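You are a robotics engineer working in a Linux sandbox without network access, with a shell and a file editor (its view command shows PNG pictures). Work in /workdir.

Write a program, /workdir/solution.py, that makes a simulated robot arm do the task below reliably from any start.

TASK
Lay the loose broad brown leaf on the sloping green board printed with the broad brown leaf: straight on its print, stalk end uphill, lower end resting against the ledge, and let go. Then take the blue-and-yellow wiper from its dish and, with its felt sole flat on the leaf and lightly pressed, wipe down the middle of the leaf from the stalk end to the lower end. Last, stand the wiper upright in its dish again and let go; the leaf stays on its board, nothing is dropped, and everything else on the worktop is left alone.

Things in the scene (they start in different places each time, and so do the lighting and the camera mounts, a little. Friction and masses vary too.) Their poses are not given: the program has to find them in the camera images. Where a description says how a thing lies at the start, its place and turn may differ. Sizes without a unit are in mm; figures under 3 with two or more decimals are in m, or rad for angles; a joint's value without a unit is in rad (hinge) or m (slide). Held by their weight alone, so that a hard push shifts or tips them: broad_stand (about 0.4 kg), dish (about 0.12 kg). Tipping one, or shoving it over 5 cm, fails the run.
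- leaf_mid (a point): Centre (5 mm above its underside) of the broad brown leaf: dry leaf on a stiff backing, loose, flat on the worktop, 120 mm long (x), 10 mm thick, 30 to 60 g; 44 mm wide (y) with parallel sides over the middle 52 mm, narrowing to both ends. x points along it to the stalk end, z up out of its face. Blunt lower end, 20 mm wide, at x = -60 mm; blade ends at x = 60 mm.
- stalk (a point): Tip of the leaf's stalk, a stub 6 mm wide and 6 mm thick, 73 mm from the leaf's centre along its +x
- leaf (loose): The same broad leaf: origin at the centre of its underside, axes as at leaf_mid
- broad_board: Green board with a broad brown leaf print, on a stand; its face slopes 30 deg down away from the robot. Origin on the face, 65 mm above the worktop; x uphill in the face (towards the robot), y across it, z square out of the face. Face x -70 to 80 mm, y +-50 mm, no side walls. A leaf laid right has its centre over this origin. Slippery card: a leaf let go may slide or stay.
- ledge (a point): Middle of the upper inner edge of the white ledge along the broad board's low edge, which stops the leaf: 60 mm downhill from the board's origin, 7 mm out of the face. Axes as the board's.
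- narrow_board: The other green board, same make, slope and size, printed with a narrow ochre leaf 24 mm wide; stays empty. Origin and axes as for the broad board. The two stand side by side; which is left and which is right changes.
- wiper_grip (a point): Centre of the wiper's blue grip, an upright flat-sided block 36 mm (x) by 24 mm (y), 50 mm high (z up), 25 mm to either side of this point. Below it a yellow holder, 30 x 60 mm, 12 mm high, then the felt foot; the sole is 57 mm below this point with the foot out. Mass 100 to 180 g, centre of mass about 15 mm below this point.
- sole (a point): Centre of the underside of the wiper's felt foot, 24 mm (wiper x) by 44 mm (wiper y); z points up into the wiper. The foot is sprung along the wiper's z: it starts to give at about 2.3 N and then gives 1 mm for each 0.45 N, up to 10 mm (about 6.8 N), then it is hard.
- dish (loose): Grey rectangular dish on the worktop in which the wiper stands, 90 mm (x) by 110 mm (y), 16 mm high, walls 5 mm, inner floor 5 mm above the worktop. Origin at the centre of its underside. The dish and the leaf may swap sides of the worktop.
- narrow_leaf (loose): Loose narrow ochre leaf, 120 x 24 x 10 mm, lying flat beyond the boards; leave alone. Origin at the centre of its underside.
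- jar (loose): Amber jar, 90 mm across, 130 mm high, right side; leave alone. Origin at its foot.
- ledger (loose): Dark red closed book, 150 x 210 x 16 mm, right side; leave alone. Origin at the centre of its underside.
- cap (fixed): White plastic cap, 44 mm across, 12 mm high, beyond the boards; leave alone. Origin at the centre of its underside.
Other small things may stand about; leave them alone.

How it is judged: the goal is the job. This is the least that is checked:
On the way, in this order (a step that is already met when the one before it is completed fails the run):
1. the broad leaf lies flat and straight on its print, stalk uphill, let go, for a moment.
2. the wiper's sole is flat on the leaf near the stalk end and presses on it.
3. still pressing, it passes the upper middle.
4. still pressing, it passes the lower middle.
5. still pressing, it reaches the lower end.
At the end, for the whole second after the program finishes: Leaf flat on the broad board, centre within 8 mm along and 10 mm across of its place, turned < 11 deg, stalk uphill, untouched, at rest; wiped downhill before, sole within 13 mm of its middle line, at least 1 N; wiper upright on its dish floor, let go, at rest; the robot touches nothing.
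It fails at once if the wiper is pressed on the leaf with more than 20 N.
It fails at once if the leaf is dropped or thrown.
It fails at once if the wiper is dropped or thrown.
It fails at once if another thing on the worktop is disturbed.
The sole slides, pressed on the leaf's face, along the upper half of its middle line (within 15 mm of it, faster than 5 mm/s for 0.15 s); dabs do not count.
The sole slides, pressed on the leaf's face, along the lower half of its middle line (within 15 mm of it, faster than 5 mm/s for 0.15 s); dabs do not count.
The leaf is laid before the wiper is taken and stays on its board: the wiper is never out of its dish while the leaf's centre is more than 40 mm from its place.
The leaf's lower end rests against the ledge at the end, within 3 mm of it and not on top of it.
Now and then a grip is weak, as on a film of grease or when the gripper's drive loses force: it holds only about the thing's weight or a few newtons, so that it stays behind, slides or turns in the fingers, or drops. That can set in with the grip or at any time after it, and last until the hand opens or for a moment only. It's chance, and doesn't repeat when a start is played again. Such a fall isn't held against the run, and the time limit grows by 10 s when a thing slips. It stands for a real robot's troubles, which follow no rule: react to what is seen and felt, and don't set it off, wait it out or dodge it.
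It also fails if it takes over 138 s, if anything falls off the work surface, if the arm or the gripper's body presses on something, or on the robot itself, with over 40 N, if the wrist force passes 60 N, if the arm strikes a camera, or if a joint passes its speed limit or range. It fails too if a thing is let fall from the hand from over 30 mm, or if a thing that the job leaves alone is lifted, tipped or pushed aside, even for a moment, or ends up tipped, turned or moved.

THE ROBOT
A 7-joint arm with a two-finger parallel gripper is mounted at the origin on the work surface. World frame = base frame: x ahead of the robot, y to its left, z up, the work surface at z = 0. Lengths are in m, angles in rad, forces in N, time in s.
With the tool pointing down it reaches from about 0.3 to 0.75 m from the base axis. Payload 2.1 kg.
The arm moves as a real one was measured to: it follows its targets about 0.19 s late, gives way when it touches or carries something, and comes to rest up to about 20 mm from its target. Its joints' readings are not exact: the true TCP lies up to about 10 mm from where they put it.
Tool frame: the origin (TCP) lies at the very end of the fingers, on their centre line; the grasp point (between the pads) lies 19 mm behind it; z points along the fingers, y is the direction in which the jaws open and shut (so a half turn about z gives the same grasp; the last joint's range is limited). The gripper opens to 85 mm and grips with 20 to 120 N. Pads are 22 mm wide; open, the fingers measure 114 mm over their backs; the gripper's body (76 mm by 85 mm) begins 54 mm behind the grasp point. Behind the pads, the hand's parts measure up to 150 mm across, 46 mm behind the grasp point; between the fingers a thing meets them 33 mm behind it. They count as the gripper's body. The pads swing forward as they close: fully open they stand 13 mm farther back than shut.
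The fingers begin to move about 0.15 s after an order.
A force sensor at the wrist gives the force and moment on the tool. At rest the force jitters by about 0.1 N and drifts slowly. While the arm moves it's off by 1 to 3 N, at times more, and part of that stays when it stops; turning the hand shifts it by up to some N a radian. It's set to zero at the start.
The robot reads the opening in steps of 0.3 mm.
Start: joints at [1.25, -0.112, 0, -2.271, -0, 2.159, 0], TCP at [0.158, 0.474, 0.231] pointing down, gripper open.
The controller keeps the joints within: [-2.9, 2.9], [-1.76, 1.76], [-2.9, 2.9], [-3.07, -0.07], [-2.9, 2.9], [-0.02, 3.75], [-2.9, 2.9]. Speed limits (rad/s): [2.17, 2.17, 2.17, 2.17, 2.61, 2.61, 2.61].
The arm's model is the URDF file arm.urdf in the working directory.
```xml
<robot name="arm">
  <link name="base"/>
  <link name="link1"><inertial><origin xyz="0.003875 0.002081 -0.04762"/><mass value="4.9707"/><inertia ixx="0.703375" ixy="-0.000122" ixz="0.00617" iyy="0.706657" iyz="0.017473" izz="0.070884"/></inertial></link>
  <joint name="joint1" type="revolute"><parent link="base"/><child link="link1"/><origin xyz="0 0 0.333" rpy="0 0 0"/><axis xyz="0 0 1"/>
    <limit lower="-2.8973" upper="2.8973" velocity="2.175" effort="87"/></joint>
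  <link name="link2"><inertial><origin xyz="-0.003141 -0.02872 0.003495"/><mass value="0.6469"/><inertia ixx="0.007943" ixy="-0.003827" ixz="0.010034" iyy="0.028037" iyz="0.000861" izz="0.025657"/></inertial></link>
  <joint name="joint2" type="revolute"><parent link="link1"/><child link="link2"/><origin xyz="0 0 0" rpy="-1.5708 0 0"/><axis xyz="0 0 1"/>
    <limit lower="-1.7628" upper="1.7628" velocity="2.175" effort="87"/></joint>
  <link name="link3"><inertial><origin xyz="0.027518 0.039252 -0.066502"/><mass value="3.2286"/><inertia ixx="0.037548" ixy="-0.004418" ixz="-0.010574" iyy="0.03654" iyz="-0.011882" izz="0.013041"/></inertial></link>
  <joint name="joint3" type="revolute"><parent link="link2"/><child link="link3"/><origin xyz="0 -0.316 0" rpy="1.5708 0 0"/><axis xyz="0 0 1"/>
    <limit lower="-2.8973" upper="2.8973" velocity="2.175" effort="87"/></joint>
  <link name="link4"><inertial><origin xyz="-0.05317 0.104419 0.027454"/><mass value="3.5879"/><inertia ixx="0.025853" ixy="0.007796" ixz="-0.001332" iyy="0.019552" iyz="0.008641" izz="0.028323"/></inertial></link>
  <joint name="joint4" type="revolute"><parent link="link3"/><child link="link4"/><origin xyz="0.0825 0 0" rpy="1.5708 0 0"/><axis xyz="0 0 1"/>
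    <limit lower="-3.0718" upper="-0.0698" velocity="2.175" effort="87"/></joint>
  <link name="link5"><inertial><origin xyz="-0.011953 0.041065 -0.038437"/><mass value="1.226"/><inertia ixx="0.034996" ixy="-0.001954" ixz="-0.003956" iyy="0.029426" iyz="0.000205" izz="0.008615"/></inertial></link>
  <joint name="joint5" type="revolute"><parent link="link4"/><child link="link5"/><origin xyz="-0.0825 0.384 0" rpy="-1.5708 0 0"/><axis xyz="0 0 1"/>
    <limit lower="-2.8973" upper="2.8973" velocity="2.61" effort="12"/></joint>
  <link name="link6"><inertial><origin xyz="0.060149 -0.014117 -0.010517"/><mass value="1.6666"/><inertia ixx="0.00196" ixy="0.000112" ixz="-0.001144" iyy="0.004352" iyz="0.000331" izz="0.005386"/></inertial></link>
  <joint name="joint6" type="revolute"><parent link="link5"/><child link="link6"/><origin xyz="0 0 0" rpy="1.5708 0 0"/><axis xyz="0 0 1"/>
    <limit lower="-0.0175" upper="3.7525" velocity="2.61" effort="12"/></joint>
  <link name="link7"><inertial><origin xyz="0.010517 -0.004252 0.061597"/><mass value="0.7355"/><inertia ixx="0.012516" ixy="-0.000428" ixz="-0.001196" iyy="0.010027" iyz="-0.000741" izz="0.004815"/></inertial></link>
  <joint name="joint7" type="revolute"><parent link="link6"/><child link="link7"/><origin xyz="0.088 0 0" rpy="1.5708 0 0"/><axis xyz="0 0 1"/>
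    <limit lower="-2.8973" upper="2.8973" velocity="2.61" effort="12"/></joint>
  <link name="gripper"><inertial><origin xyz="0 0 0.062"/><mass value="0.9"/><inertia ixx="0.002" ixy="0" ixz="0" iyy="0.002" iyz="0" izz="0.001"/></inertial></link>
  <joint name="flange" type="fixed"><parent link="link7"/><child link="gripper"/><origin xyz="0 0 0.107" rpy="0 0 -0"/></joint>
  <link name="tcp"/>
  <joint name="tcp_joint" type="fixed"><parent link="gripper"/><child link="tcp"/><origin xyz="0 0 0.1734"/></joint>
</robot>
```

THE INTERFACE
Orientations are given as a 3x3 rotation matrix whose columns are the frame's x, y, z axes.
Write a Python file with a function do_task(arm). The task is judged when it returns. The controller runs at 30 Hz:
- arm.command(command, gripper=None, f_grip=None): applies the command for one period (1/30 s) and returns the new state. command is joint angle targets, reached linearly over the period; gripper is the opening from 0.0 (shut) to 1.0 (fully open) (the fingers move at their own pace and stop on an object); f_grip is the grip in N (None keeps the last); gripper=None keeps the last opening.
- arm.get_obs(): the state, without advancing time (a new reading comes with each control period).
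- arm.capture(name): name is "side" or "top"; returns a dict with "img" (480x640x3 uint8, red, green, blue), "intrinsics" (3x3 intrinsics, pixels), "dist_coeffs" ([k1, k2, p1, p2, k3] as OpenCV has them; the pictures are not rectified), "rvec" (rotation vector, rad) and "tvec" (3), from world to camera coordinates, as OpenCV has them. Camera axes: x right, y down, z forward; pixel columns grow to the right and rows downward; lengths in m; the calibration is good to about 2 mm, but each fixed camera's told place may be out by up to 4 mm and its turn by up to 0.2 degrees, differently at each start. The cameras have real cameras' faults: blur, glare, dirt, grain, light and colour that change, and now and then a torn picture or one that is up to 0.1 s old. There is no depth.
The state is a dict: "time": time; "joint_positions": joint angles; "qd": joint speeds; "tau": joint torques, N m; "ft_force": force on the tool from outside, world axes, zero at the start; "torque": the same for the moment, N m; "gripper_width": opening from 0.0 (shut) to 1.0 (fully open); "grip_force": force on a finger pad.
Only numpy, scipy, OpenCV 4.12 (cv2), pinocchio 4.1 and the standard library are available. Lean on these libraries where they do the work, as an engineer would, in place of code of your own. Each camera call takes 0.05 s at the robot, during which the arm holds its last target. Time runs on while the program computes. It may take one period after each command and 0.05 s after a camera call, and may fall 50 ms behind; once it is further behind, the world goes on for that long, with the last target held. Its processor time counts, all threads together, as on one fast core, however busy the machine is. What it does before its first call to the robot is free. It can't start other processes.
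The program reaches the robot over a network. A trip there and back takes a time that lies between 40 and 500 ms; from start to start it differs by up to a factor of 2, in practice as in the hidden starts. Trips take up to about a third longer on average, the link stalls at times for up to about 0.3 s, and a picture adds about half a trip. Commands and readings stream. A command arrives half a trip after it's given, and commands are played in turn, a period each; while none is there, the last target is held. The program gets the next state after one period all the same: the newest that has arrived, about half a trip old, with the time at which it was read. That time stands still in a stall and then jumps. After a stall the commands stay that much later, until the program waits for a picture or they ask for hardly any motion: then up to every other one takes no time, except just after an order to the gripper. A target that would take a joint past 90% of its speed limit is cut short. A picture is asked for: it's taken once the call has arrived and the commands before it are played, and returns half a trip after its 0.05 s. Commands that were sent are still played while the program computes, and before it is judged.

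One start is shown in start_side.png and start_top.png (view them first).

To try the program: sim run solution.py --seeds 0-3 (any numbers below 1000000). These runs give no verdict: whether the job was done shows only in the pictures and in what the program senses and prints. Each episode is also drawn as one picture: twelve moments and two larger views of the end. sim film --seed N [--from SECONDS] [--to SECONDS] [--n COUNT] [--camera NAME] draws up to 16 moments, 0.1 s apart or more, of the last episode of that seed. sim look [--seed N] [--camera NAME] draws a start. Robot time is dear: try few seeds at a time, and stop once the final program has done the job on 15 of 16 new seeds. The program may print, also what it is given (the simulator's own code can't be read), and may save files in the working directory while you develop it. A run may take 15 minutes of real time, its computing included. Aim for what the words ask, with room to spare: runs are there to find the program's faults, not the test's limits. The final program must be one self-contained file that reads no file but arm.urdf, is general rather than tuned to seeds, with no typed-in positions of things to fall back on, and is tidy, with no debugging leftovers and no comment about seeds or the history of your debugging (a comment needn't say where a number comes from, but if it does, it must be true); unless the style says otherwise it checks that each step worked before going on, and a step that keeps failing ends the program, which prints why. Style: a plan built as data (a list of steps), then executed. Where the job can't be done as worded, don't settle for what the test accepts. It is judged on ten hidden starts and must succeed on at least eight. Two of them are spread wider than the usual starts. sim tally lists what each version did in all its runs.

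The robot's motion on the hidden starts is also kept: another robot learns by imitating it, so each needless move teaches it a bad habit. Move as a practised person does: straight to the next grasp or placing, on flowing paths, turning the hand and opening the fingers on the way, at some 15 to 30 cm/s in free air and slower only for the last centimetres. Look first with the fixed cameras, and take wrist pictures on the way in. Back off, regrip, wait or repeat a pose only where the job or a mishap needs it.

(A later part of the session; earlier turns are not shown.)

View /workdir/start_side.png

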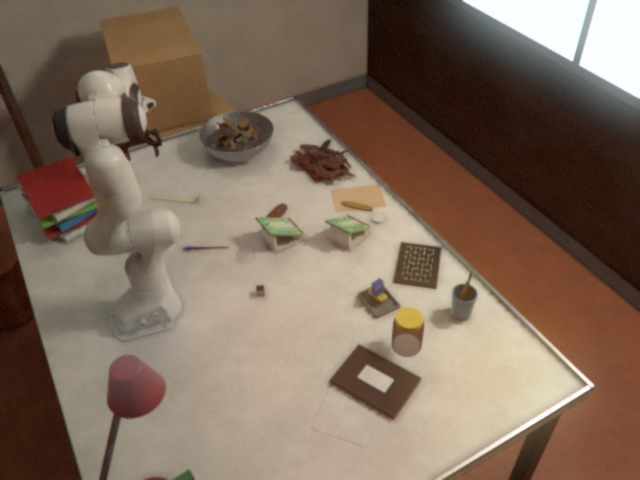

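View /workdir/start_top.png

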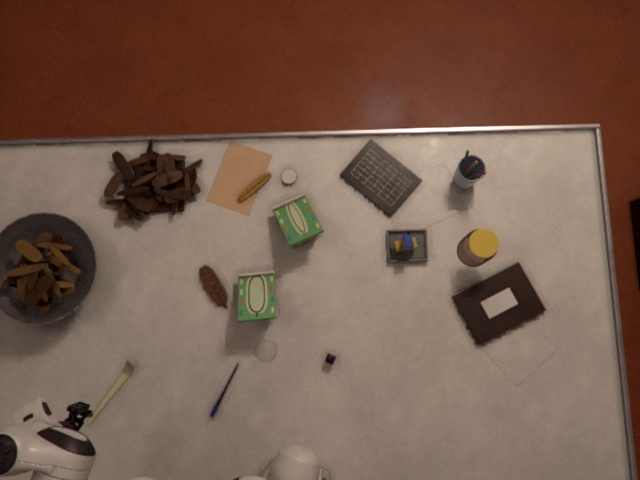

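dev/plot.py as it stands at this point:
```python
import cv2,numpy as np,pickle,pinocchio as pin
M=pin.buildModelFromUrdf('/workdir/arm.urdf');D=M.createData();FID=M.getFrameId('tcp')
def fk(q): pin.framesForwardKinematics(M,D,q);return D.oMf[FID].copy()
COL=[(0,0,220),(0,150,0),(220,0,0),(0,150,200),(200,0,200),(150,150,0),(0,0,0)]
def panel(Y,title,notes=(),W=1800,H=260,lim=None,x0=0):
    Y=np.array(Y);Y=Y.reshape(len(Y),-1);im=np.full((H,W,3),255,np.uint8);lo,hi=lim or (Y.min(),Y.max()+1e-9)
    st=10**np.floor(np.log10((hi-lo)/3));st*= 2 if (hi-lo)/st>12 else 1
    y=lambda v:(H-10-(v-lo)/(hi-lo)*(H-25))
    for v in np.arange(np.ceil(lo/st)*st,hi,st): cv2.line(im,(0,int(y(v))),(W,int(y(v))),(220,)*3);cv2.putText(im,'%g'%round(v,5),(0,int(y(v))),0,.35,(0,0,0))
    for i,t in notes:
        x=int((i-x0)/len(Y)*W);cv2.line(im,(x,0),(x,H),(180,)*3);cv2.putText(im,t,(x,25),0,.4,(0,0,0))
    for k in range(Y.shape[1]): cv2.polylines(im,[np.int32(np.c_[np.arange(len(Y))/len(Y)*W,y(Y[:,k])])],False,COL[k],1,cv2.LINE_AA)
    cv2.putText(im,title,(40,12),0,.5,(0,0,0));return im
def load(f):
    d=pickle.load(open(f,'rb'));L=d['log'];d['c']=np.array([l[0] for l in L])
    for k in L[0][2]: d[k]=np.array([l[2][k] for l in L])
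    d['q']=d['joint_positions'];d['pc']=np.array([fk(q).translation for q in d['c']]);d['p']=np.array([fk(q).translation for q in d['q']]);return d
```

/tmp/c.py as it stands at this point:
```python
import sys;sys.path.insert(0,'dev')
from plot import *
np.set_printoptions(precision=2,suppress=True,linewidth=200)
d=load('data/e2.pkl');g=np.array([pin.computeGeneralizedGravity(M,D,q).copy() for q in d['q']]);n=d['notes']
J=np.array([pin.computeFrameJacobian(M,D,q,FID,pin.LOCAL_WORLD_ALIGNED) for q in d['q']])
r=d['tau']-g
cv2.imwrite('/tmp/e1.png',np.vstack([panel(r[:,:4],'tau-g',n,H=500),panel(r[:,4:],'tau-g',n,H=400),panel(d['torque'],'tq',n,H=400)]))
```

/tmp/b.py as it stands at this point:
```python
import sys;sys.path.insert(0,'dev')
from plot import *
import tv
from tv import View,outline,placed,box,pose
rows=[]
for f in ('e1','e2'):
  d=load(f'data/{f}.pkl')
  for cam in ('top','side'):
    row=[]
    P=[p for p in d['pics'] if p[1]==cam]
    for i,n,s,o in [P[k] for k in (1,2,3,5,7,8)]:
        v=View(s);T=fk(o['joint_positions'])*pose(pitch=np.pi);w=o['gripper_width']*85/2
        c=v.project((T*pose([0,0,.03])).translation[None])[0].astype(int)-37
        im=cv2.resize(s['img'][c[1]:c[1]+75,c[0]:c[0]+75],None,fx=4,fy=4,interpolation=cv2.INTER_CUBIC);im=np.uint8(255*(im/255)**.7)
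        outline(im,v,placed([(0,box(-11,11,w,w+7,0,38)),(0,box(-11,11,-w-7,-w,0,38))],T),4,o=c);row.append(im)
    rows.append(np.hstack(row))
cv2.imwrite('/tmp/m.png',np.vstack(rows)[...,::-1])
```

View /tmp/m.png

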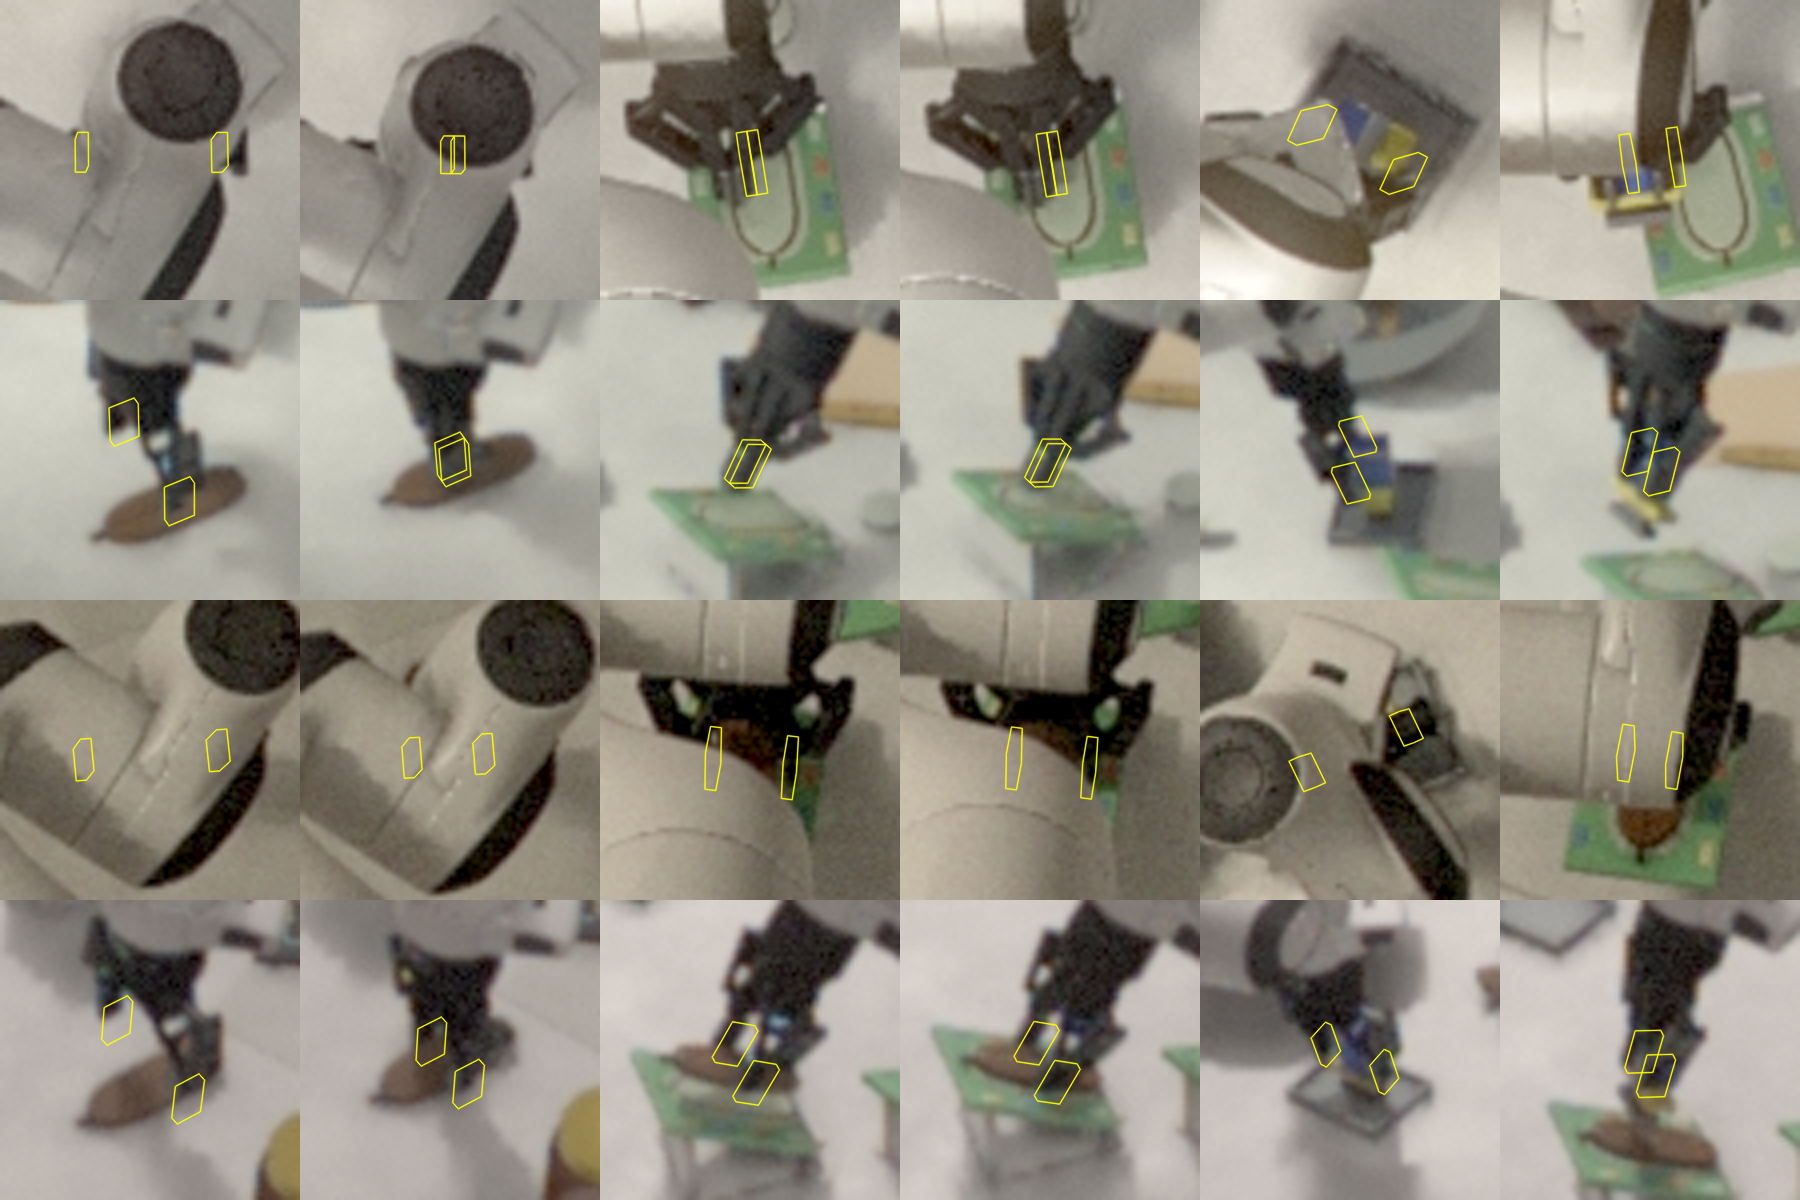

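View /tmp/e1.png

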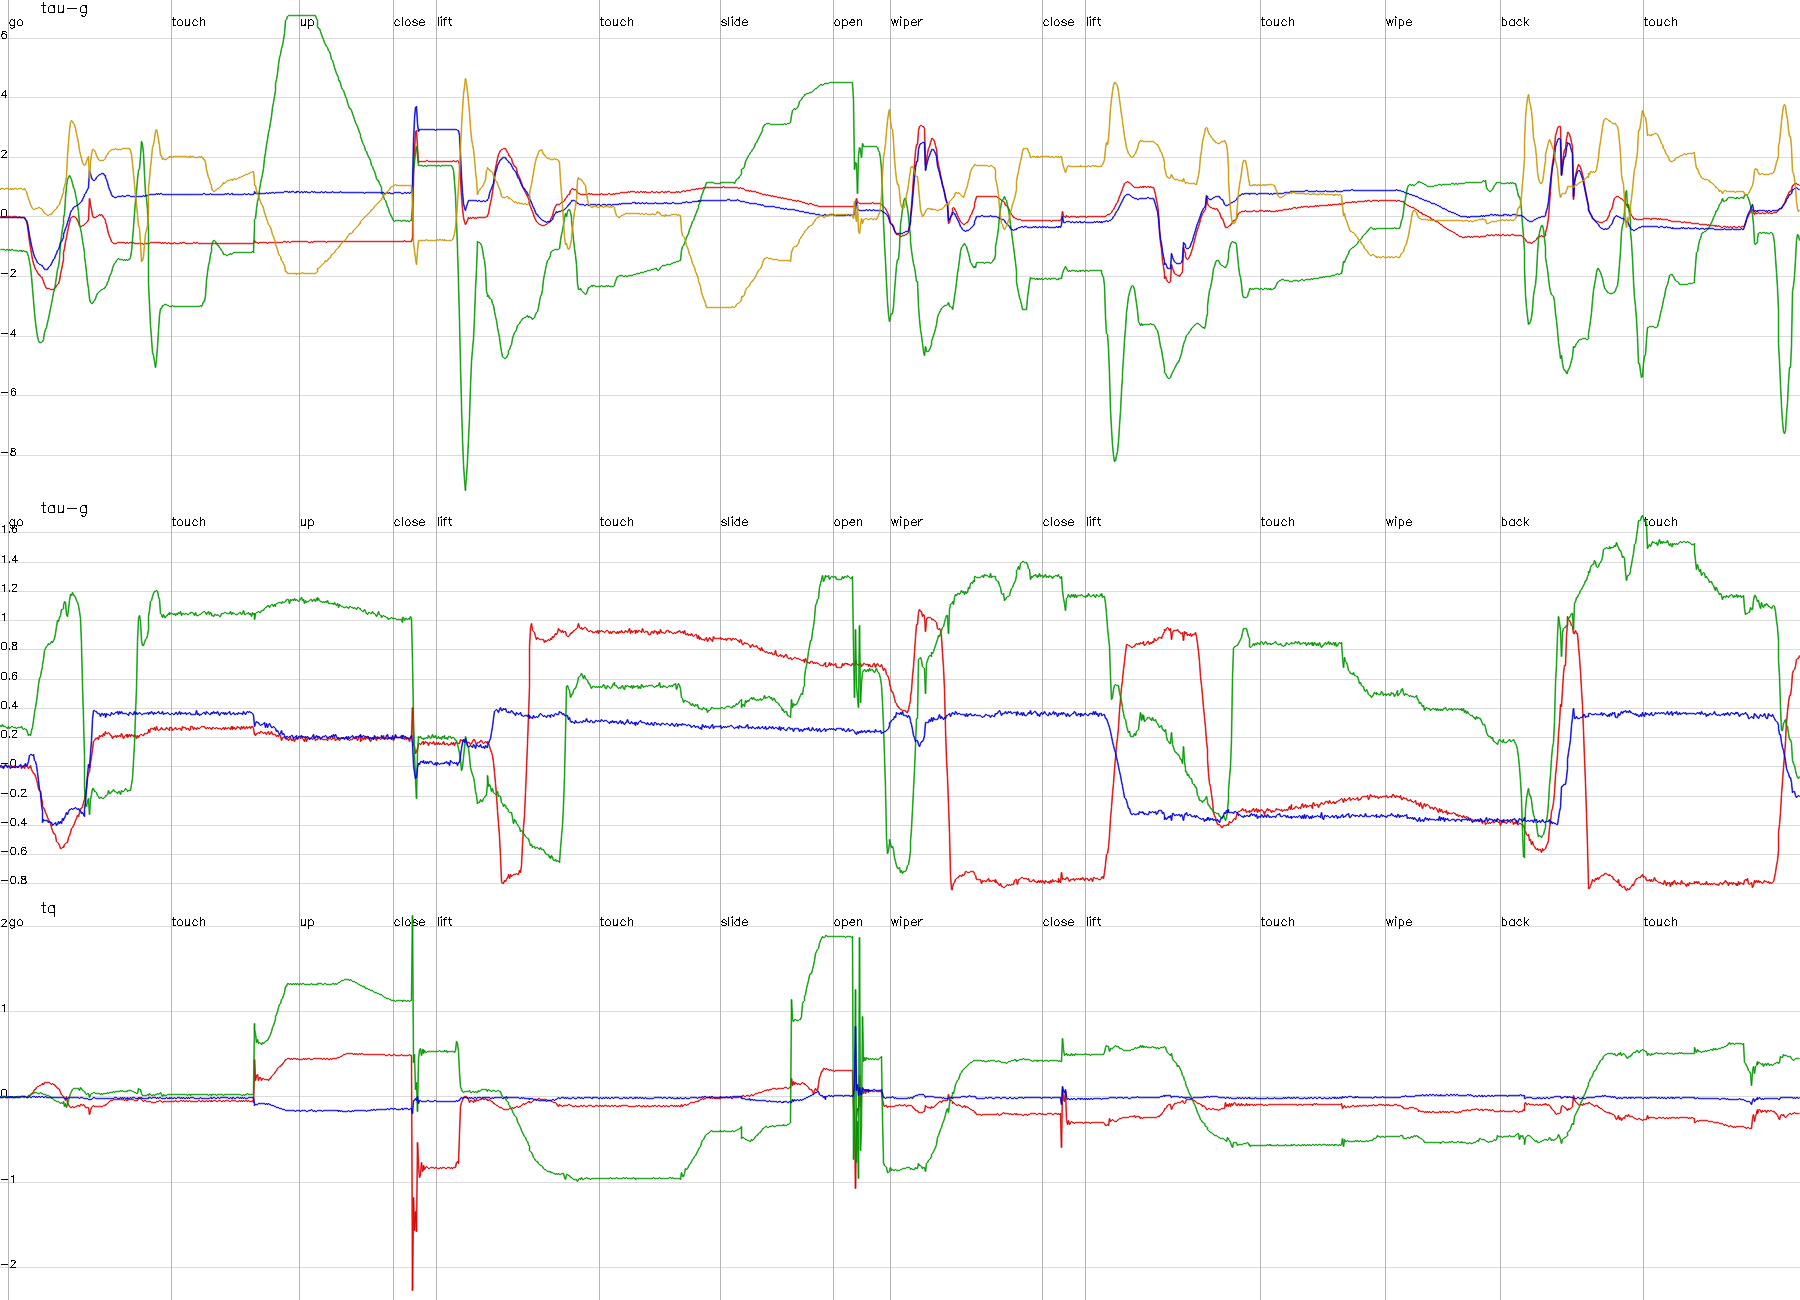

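```bash
cd /workdir; cat > dev/sysid.py <<'E'
import sys;sys.path.insert(0,'dev')
from plot import *
from scipy.optimize import least_squares
np.set_printoptions(precision=3,suppress=True,linewidth=200)
ds=[load(f'data/{f}.pkl') for f in ('e1','e2')]
for d in ds:
  d['g']=np.array([pin.computeGeneralizedGravity(M,D,q).copy() for q in d['q']])
  d['J']=np.array([pin.computeFrameJacobian(M,D,q,M.getFrameId('gripper'),pin.LOCAL_WORLD_ALIGNED) for q in d['q']])
  d['Jt']=np.array([pin.computeFrameJacobian(M,D,q,FID,pin.LOCAL_WORLD_ALIGNED) for q in d['q']])
  d['Y']=np.array([pin.computeJointTorqueRegressor(M,D,q,0*q,0*q)[:,60:64].copy() for q in d['q']])
def build(d,lag,key):
    n=len(d['c']);i=np.arange(n);c=np.array([np.interp(i-lag,i,d['c'][:,k]) for k in range(7)]).T
    e=c-d['q'];v=d['qd'];J=d[key];A=np.zeros((n,7,22+4))
    for k in range(7):A[:,k,k]=e[:,k];A[:,k,9+k]=-v[:,k]
    for j,s in enumerate((slice(0,3),slice(3,6))):
        G=np.einsum('nak,nal->nkl',J[:,s],J[:,s]);A[:,:,7+j]=np.einsum('nkl,nl->nk',G,e);A[:,:,16+j]=-np.einsum('nkl,nl->nk',G,v)
    A[:,:,18:22]=d['Y']
    return A[:,:,:22],d['tau']-d['g']
for key in ('J','Jt'):
 for d in ds:
  for lag in (9,10,11,12,13,14):
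    A,b=build(d,lag,key);m=np.abs(d['qd']).max(1)<.25;A=A[m].reshape(-1,22);b=b[m].ravel();x=np.linalg.lstsq(A,b,rcond=None)[0];print(key,lag,np.std(A@x-b).round(3),x)
E
python3 dev/sysid.py
```

```text
J 9 0.627 [ 26.695  33.911  50.777   1.5    28.027   7.551   0.021 143.517  25.024  16.908   9.294  11.51   -4.72    6.494   0.377  -1.281  40.18    8.629   0.027  -0.001  -0.019   0.045]
J 10 0.555 [ 30.428  36.41   51.307   3.162  29.383   9.806   1.095 174.649  24.48   16.453  10.093  11.215  -3.533   6.277   1.129  -0.739  44.04    7.483   0.019  -0.001  -0.016   0.04 ]
J 11 0.473 [ 33.687  37.806  51.703   5.877  30.779  12.623   2.616 212.945  23.139  15.248  10.286  10.608  -1.803   5.933   1.89   -0.13   47.909   6.198   0.011  -0.001  -0.012   0.034]
J 12 0.381 [ 36.286  37.61   52.023   9.883  32.22   15.876   4.561 258.205  21.101  13.402   9.815   9.619   0.456   5.463   2.551   0.495  50.874   4.869   0.004  -0.001  -0.009   0.024]
J 13 0.281 [ 38.119  35.796  52.34   14.959  33.65   19.196   6.737 307.31   18.678  11.08    8.862   8.095   2.937   4.862   2.946   1.032  51.28    3.65   -0.002  -0.002  -0.006   0.012]
J 14 0.18 [ 39.157  33.167  52.711  20.067  34.903  22.017   8.746 352.82   16.409   8.471   7.853   5.861   4.964   4.112   2.912   1.342  47.107   2.738  -0.008  -0.003  -0.003  -0.   ]
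J 9 0.648 [ 20.238  42.073  41.178   4.144  33.865  10.96   11.823 143.522   8.355   4.931  15.038  -5.662   0.778   5.23    0.568   4.115  37.241   4.619  -0.038   0.065  -0.014   0.139]
J 10 0.573 [ 24.512  42.111  42.954   7.074  34.523  13.591  11.762 181.823   9.462   5.775  14.448  -4.768   2.116   4.981   1.348   3.81   42.916   4.567  -0.03    0.053  -0.011   0.119]
J 11 0.484 [ 29.152  40.655  45.102  10.823  35.002  16.577  11.519 227.954  10.7     6.483  13.309  -3.946   3.591   4.738   2.126   3.389  47.985   4.355  -0.022   0.039  -0.009   0.095]
J 12 0.38 [ 33.632  37.808  47.577  15.12   35.309  19.669  11.126 279.386  12.037   6.914  11.78   -3.201   4.985   4.535   2.782   2.871  51.041   3.948  -0.015   0.024  -0.006   0.067]
J 13 0.266 [ 37.24   34.279  50.215  19.293  35.472  22.465  10.659 330.124  13.353   6.948  10.159  -2.484   5.98    4.37    3.168   2.293  50.36    3.332  -0.009   0.01   -0.003   0.04 ]
J 14 0.156 [ 39.354  31.24   52.732  22.449  35.542  24.547  10.242 371.87   14.442   6.547   8.747  -1.682   6.298   4.183   3.162   1.709  44.719   2.549  -0.004  -0.001  -0.001   0.016]
Jt 9 0.618 [ 30.623  39.535  49.148  -0.769  26.767   7.795   2.337 128.922  20.534  16.964  10.947   1.244  -5.121   5.549   0.092  -0.23   34.025   6.892   0.02   -0.003  -0.015   0.031]
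Jt 10 0.548 [ 35.036  44.187  49.233   0.119  27.561   9.848   4.085 151.623  19.087  16.23   12.293  -0.429  -4.146   5.132   0.666   0.467  35.488   5.757   0.011  -0.002  -0.012   0.026]
Jt 11 0.472 [ 38.974  48.631  49.129   1.654  28.249  12.325   6.331 177.218  16.868  14.707  13.24   -2.391  -2.784   4.586   1.2     1.184  36.124   4.622   0.004  -0.002  -0.009   0.019]
Jt 12 0.394 [ 42.198  52.547  48.908   3.932  28.835  15.087   8.956 204.353  14.099  12.503  13.694  -4.596  -1.087   3.922   1.608   1.825  35.234   3.637  -0.002  -0.003  -0.006   0.012]
Jt 13 0.319 [ 44.525  55.71   48.673   6.759  29.314  17.821  11.661 230.429  11.194   9.788  13.637  -6.998   0.7     3.156   1.773   2.262  32.082   2.963  -0.007  -0.003  -0.004   0.004]
Jt 14 0.262 [ 45.867  58.051  48.519   9.542  29.666  20.115  14.025 252.041   8.67    6.754  13.112  -9.536   2.153   2.302   1.605   2.378  26.273   2.714  -0.009  -0.004  -0.002  -0.003]
Jt 9 0.653 [ 28.779  49.976  37.772   0.024  31.762   9.847  12.26  125.157   7.34    7.198  17.57  -10.88   -0.666   3.707   0.491   4.354  31.104   4.647  -0.041   0.048  -0.012   0.118]
Jt 10 0.582 [ 35.008  52.712  38.704   1.468  31.763  11.907  12.335 156.161   8.22    8.336  17.705 -10.351   0.267   3.129   1.117   4.128  34.688   4.685  -0.033   0.032  -0.009   0.093]
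Jt 11 0.502 [ 41.752  54.82   39.831   3.342  31.494  14.095  12.277 191.818   9.138   9.24   17.405  -9.785   1.317   2.512   1.688   3.806  37.192   4.596  -0.026   0.015  -0.005   0.064]
Jt 12 0.415 [ 48.204  56.312  41.148   5.506  31.036  16.196  12.138 229.484  10.021   9.667  16.702  -9.102   2.364   1.914   2.105   3.407  37.592   4.344  -0.019  -0.003  -0.002   0.033]
Jt 13 0.333 [ 53.329  57.413  42.604   7.643  30.529  17.957  12.    264.577  10.743   9.426  15.672  -8.19    3.235   1.374   2.278   2.958  34.914   3.919  -0.013  -0.02    0.001   0.003]
Jt 14 0.274 [ 56.314  58.437  44.093   9.351  30.129  19.185  11.946 291.94   11.175   8.484  14.381  -6.94    3.772   0.887   2.155   2.489  28.776   3.355  -0.007  -0.033   0.003  -0.021]
```

```bash
cd /workdir; sed -i '/^for key in/,$d' dev/sysid.py; cat > /tmp/c.py <<'E'
exec(open('dev/sysid.py').read())
for d in ds:
  for lag in (14.5,15,15.5,16):
    A,b=build(d,lag,'J');m=np.abs(d['qd']).max(1)<.25;A=A[m].reshape(-1,22);b=b[m].ravel();x=np.linalg.lstsq(A,b,rcond=None)[0];print(lag,np.std(A@x-b).round(3),x)
from scipy.ndimage import gaussian_filter1d as gf
V=[];R=[];Y=[];G=[]
for d in ds:
    v=gf(d['qd'],1,axis=0);a=np.gradient(v,axis=0)*30
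    r=gf(d['tau'],1,axis=0)-np.array([pin.rnea(M,D,q,vv,aa).copy() for q,vv,aa in zip(d['q'],v,a)])
    m=np.ones(len(v),bool);N=d['notes']+[(len(v),'')]
    for (i,t),(j,_) in zip(N,N[1:]):
        if t in('touch','up','close','slide','open','wipe'):m[i+15:j+40]=0
    k=[i for i,t in N if t=='lift'][1];m[k:]=0
    V.append(v[m]);R.append(r[m]);Y.append(d['Y'][m]);G.append(d['g'][m])
V,R,Y,G=map(np.vstack,(V,R,Y,G))
ims=[]
for k in range(7):
    im=np.full((400,450,3),255,np.uint8);sc=40 if k<4 else 100
    for t in range(-4,5):cv2.line(im,(0,200-t*sc),(450,200-t*sc),(200,)*3)
    for v,r in zip(V[:,k],R[:,k]):cv2.circle(im,(int(225+220*np.sign(v)*abs(v)**.5),int(200-r*sc)),1,(0,0,0))
    ims.append(im)
cv2.imwrite('/tmp/m.png',np.vstack([np.hstack(ims[:4]),np.hstack(ims[4:]+[im*0])]))
A=np.zeros((len(V),7,25))
for k in range(7):A[:,k,k]=np.sign(V[:,k]);A[:,k,7+k]=V[:,k];A[:,k,14+k]=1
A[:,:,21:]=Y;m=np.abs(V)>.015
x=np.linalg.lstsq(A[m],R[m],rcond=1e-4)[0];print(x[:7],x[7:14],x[14:21],x[21:],np.std(A[m]@x-R[m]))
E
python3 /tmp/c.py
```

View /tmp/m.png

```text
14.5 0.137 [ 39.381  32.021  52.91   22.087  35.378  23.053   9.516 370.739  15.544   7.171   7.463   4.578   5.535   3.675   2.714   1.371  42.901   2.465  -0.01   -0.004  -0.002  -0.005]
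15 0.108 [ 39.456  31.071  53.125  23.665  35.757  23.855  10.138 385.375  14.853   5.748   7.177   2.884   5.809   3.197   2.409   1.322  37.385   2.298  -0.012  -0.004  -0.001  -0.009]
15.5 0.106 [ 39.383  30.513  53.317  24.57   35.988  24.349  10.516 394.903  14.44    4.445   6.961   1.344   5.703   2.678   2.018   1.186  30.844   2.272  -0.013  -0.004  -0.001  -0.011]
16 0.131 [ 39.183  30.26   53.508  24.912  36.105  24.605  10.717 400.477  14.23    3.051   6.815  -0.528   5.312   2.126   1.555   0.987  23.457   2.338  -0.013  -0.005  -0.001  -0.012]
14.5 0.117 [ 39.75   30.268  53.814  23.417  35.556  25.225  10.093 386.784  14.824   6.2     8.168  -1.084   6.167   4.022   2.993   1.438  40.016   2.138  -0.002  -0.005  -0.      0.008]
15 0.106 [ 39.814  29.664  54.817  23.974  35.57   25.682   9.988 398.08   15.106   5.782   7.651  -0.643   5.886   3.864   2.741   1.172  34.325   1.701  -0.001  -0.008   0.      0.001]
15.5 0.127 [ 39.559  29.487  55.604  24.131  35.574  25.904   9.936 404.8    15.254   5.311   7.179   0.145   5.461   3.594   2.393   0.936  27.849   1.306   0.001  -0.01    0.     -0.003]
16 0.167 [ 39.044  29.667  56.279  23.923  35.581  25.927   9.935 407.918  15.291   4.798   6.725   0.784   4.946   3.31    1.986   0.706  20.821   0.907   0.002  -0.011   0.001  -0.004]
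[0.838 1.18  0.693 0.913 0.855 0.596 0.346] [ 0.316  0.13   7.067 -0.196  0.035  0.127  0.014] [ 0.128  0.224  0.177 -0.416  0.076  0.069  0.011] [ 0.447  0.002 -0.001  0.083] 0.22919117263052421
```

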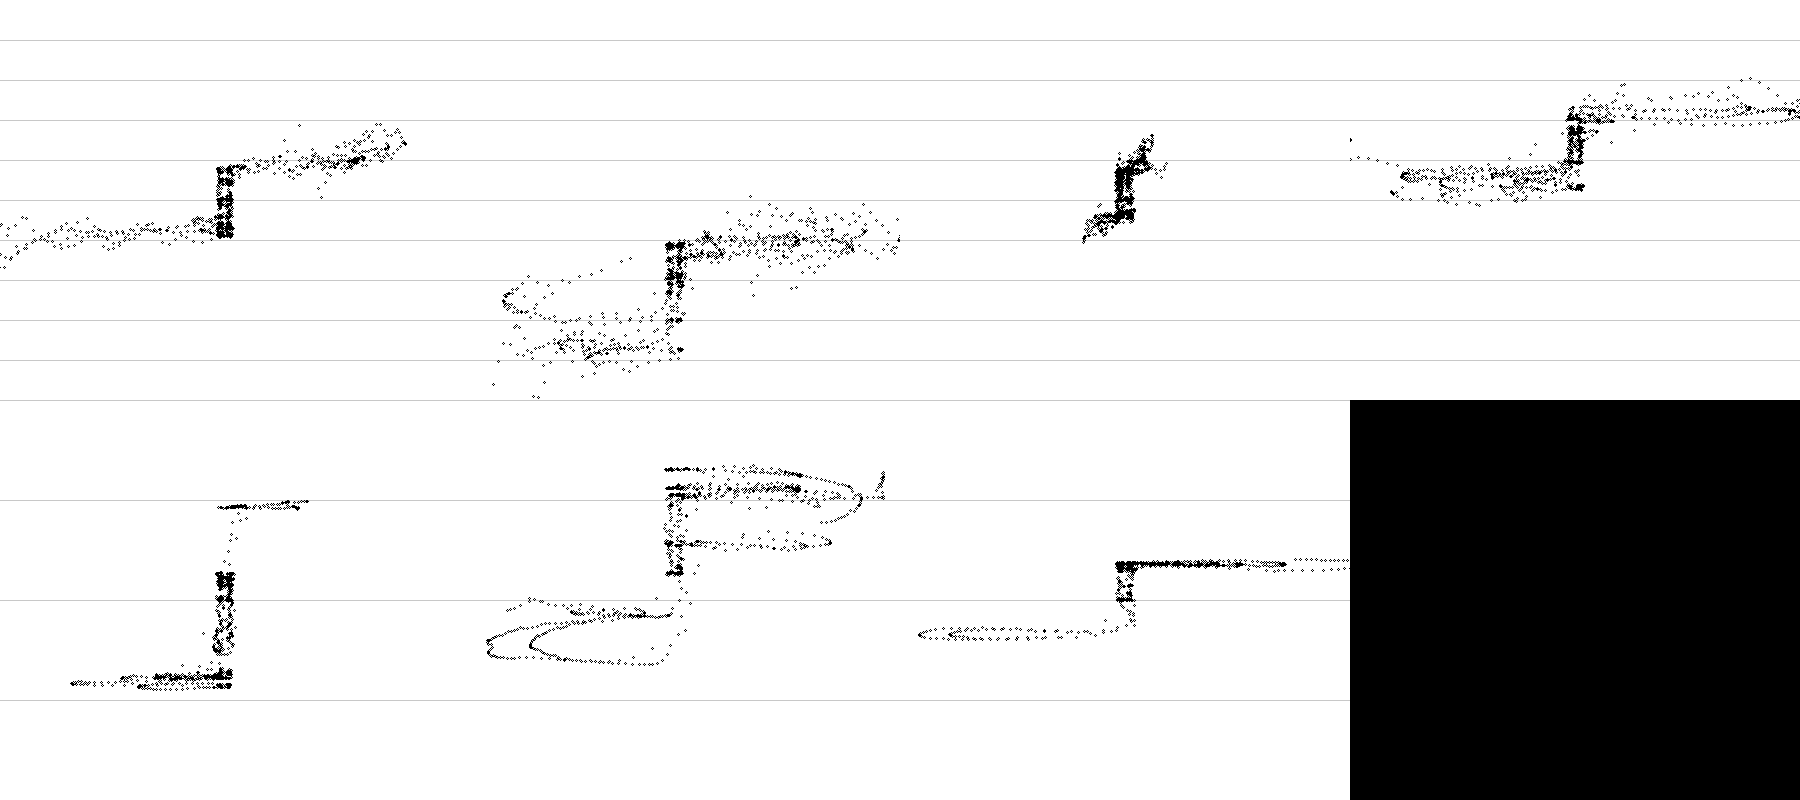

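```bash
cd /workdir; cat > /tmp/t.py <<'E'
import pickle,numpy as np,cv2
out=[]
for s in range(8):
    d=pickle.load(open(f'data/s{s}.pkl','rb'))
    for n in('top','side'):
        I=[x['img'].astype(np.float32).mean(2) for x in d[n]]
        for a,b in((0,1),(1,2)):
            sh=[cv2.phaseCorrelate(I[a][r:r+80].copy(),I[b][r:r+80].copy())[0][0] for r in range(0,480,80)]
            if np.abs(sh).max()>.4:print(s,n,a,np.round(sh,1))
        print(s,n,[round(i.mean(),1).item() for i in I],end='|')
for f in('e1','e2'):
    P=pickle.load(open(f'data/{f}.pkl','rb'))['pics']
    for n in('top','side'):
        I=[p[2]['img'].astype(np.float32).mean(2) for p in P if p[1]==n]
        for b in range(1,len(I)):
            sh=[cv2.phaseCorrelate(I[0][r:r+80].copy(),I[b][r:r+80].copy())[0][0] for r in range(0,480,80)]
            if np.abs(sh).max()>.4:print(f,n,b,np.round(sh,1))
        print(f,n,[round(i.mean()) for i in I])
E
python3 /tmp/t.py
```

```text
0 top [97.30000305175781, 97.30000305175781, 97.30000305175781]|0 side [101.5, 101.4000015258789, 101.0]|1 top [123.5, 123.5, 123.5]|1 side [133.10000610351562, 133.10000610351562, 133.1999969482422]|2 top [80.5999984741211, 79.9000015258789, 80.9000015258789]|2 side [93.0, 92.5999984741211, 93.69999694824219]|3 top [91.0999984741211, 91.0, 91.0999984741211]|3 side [87.69999694824219, 86.9000015258789, 86.9000015258789]|4 top [87.80000305175781, 88.80000305175781, 87.19999694824219]|4 side [84.30000305175781, 84.19999694824219, 84.0]|5 top [115.69999694824219, 115.69999694824219, 115.69999694824219]|5 side [146.10000610351562, 145.60000610351562, 144.1999969482422]|6 top [99.19999694824219, 99.19999694824219, 100.80000305175781]|6 side [111.30000305175781, 111.5999984741211, 116.0999984741211]|7 top [88.5, 88.4000015258789, 88.5]|7 side [118.0999984741211, 118.0, 117.9000015258789]|e1 top [124, 123, 123, 124, 124, 124, 123, 124, 124, 124, 124, 123]
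e1 side [133, 134, 133, 130, 131, 130, 130, 131, 130, 131, 131, 131]
e2 top 3 [ 0.6  0.   0.  -0.   0.1  0.1]
e2 top 5 [ 0.1  0.  -0.  -0.   0.2  0.6]
e2 top 11 [ 0.6 -0.   0.  -0.  -0.  -0. ]
e2 top [81, 84, 84, 85, 85, 84, 82, 83, 83, 83, 84, 83]
e2 side [93, 95, 95, 94, 94, 94, 93, 93, 93, 94, 94, 92]
```

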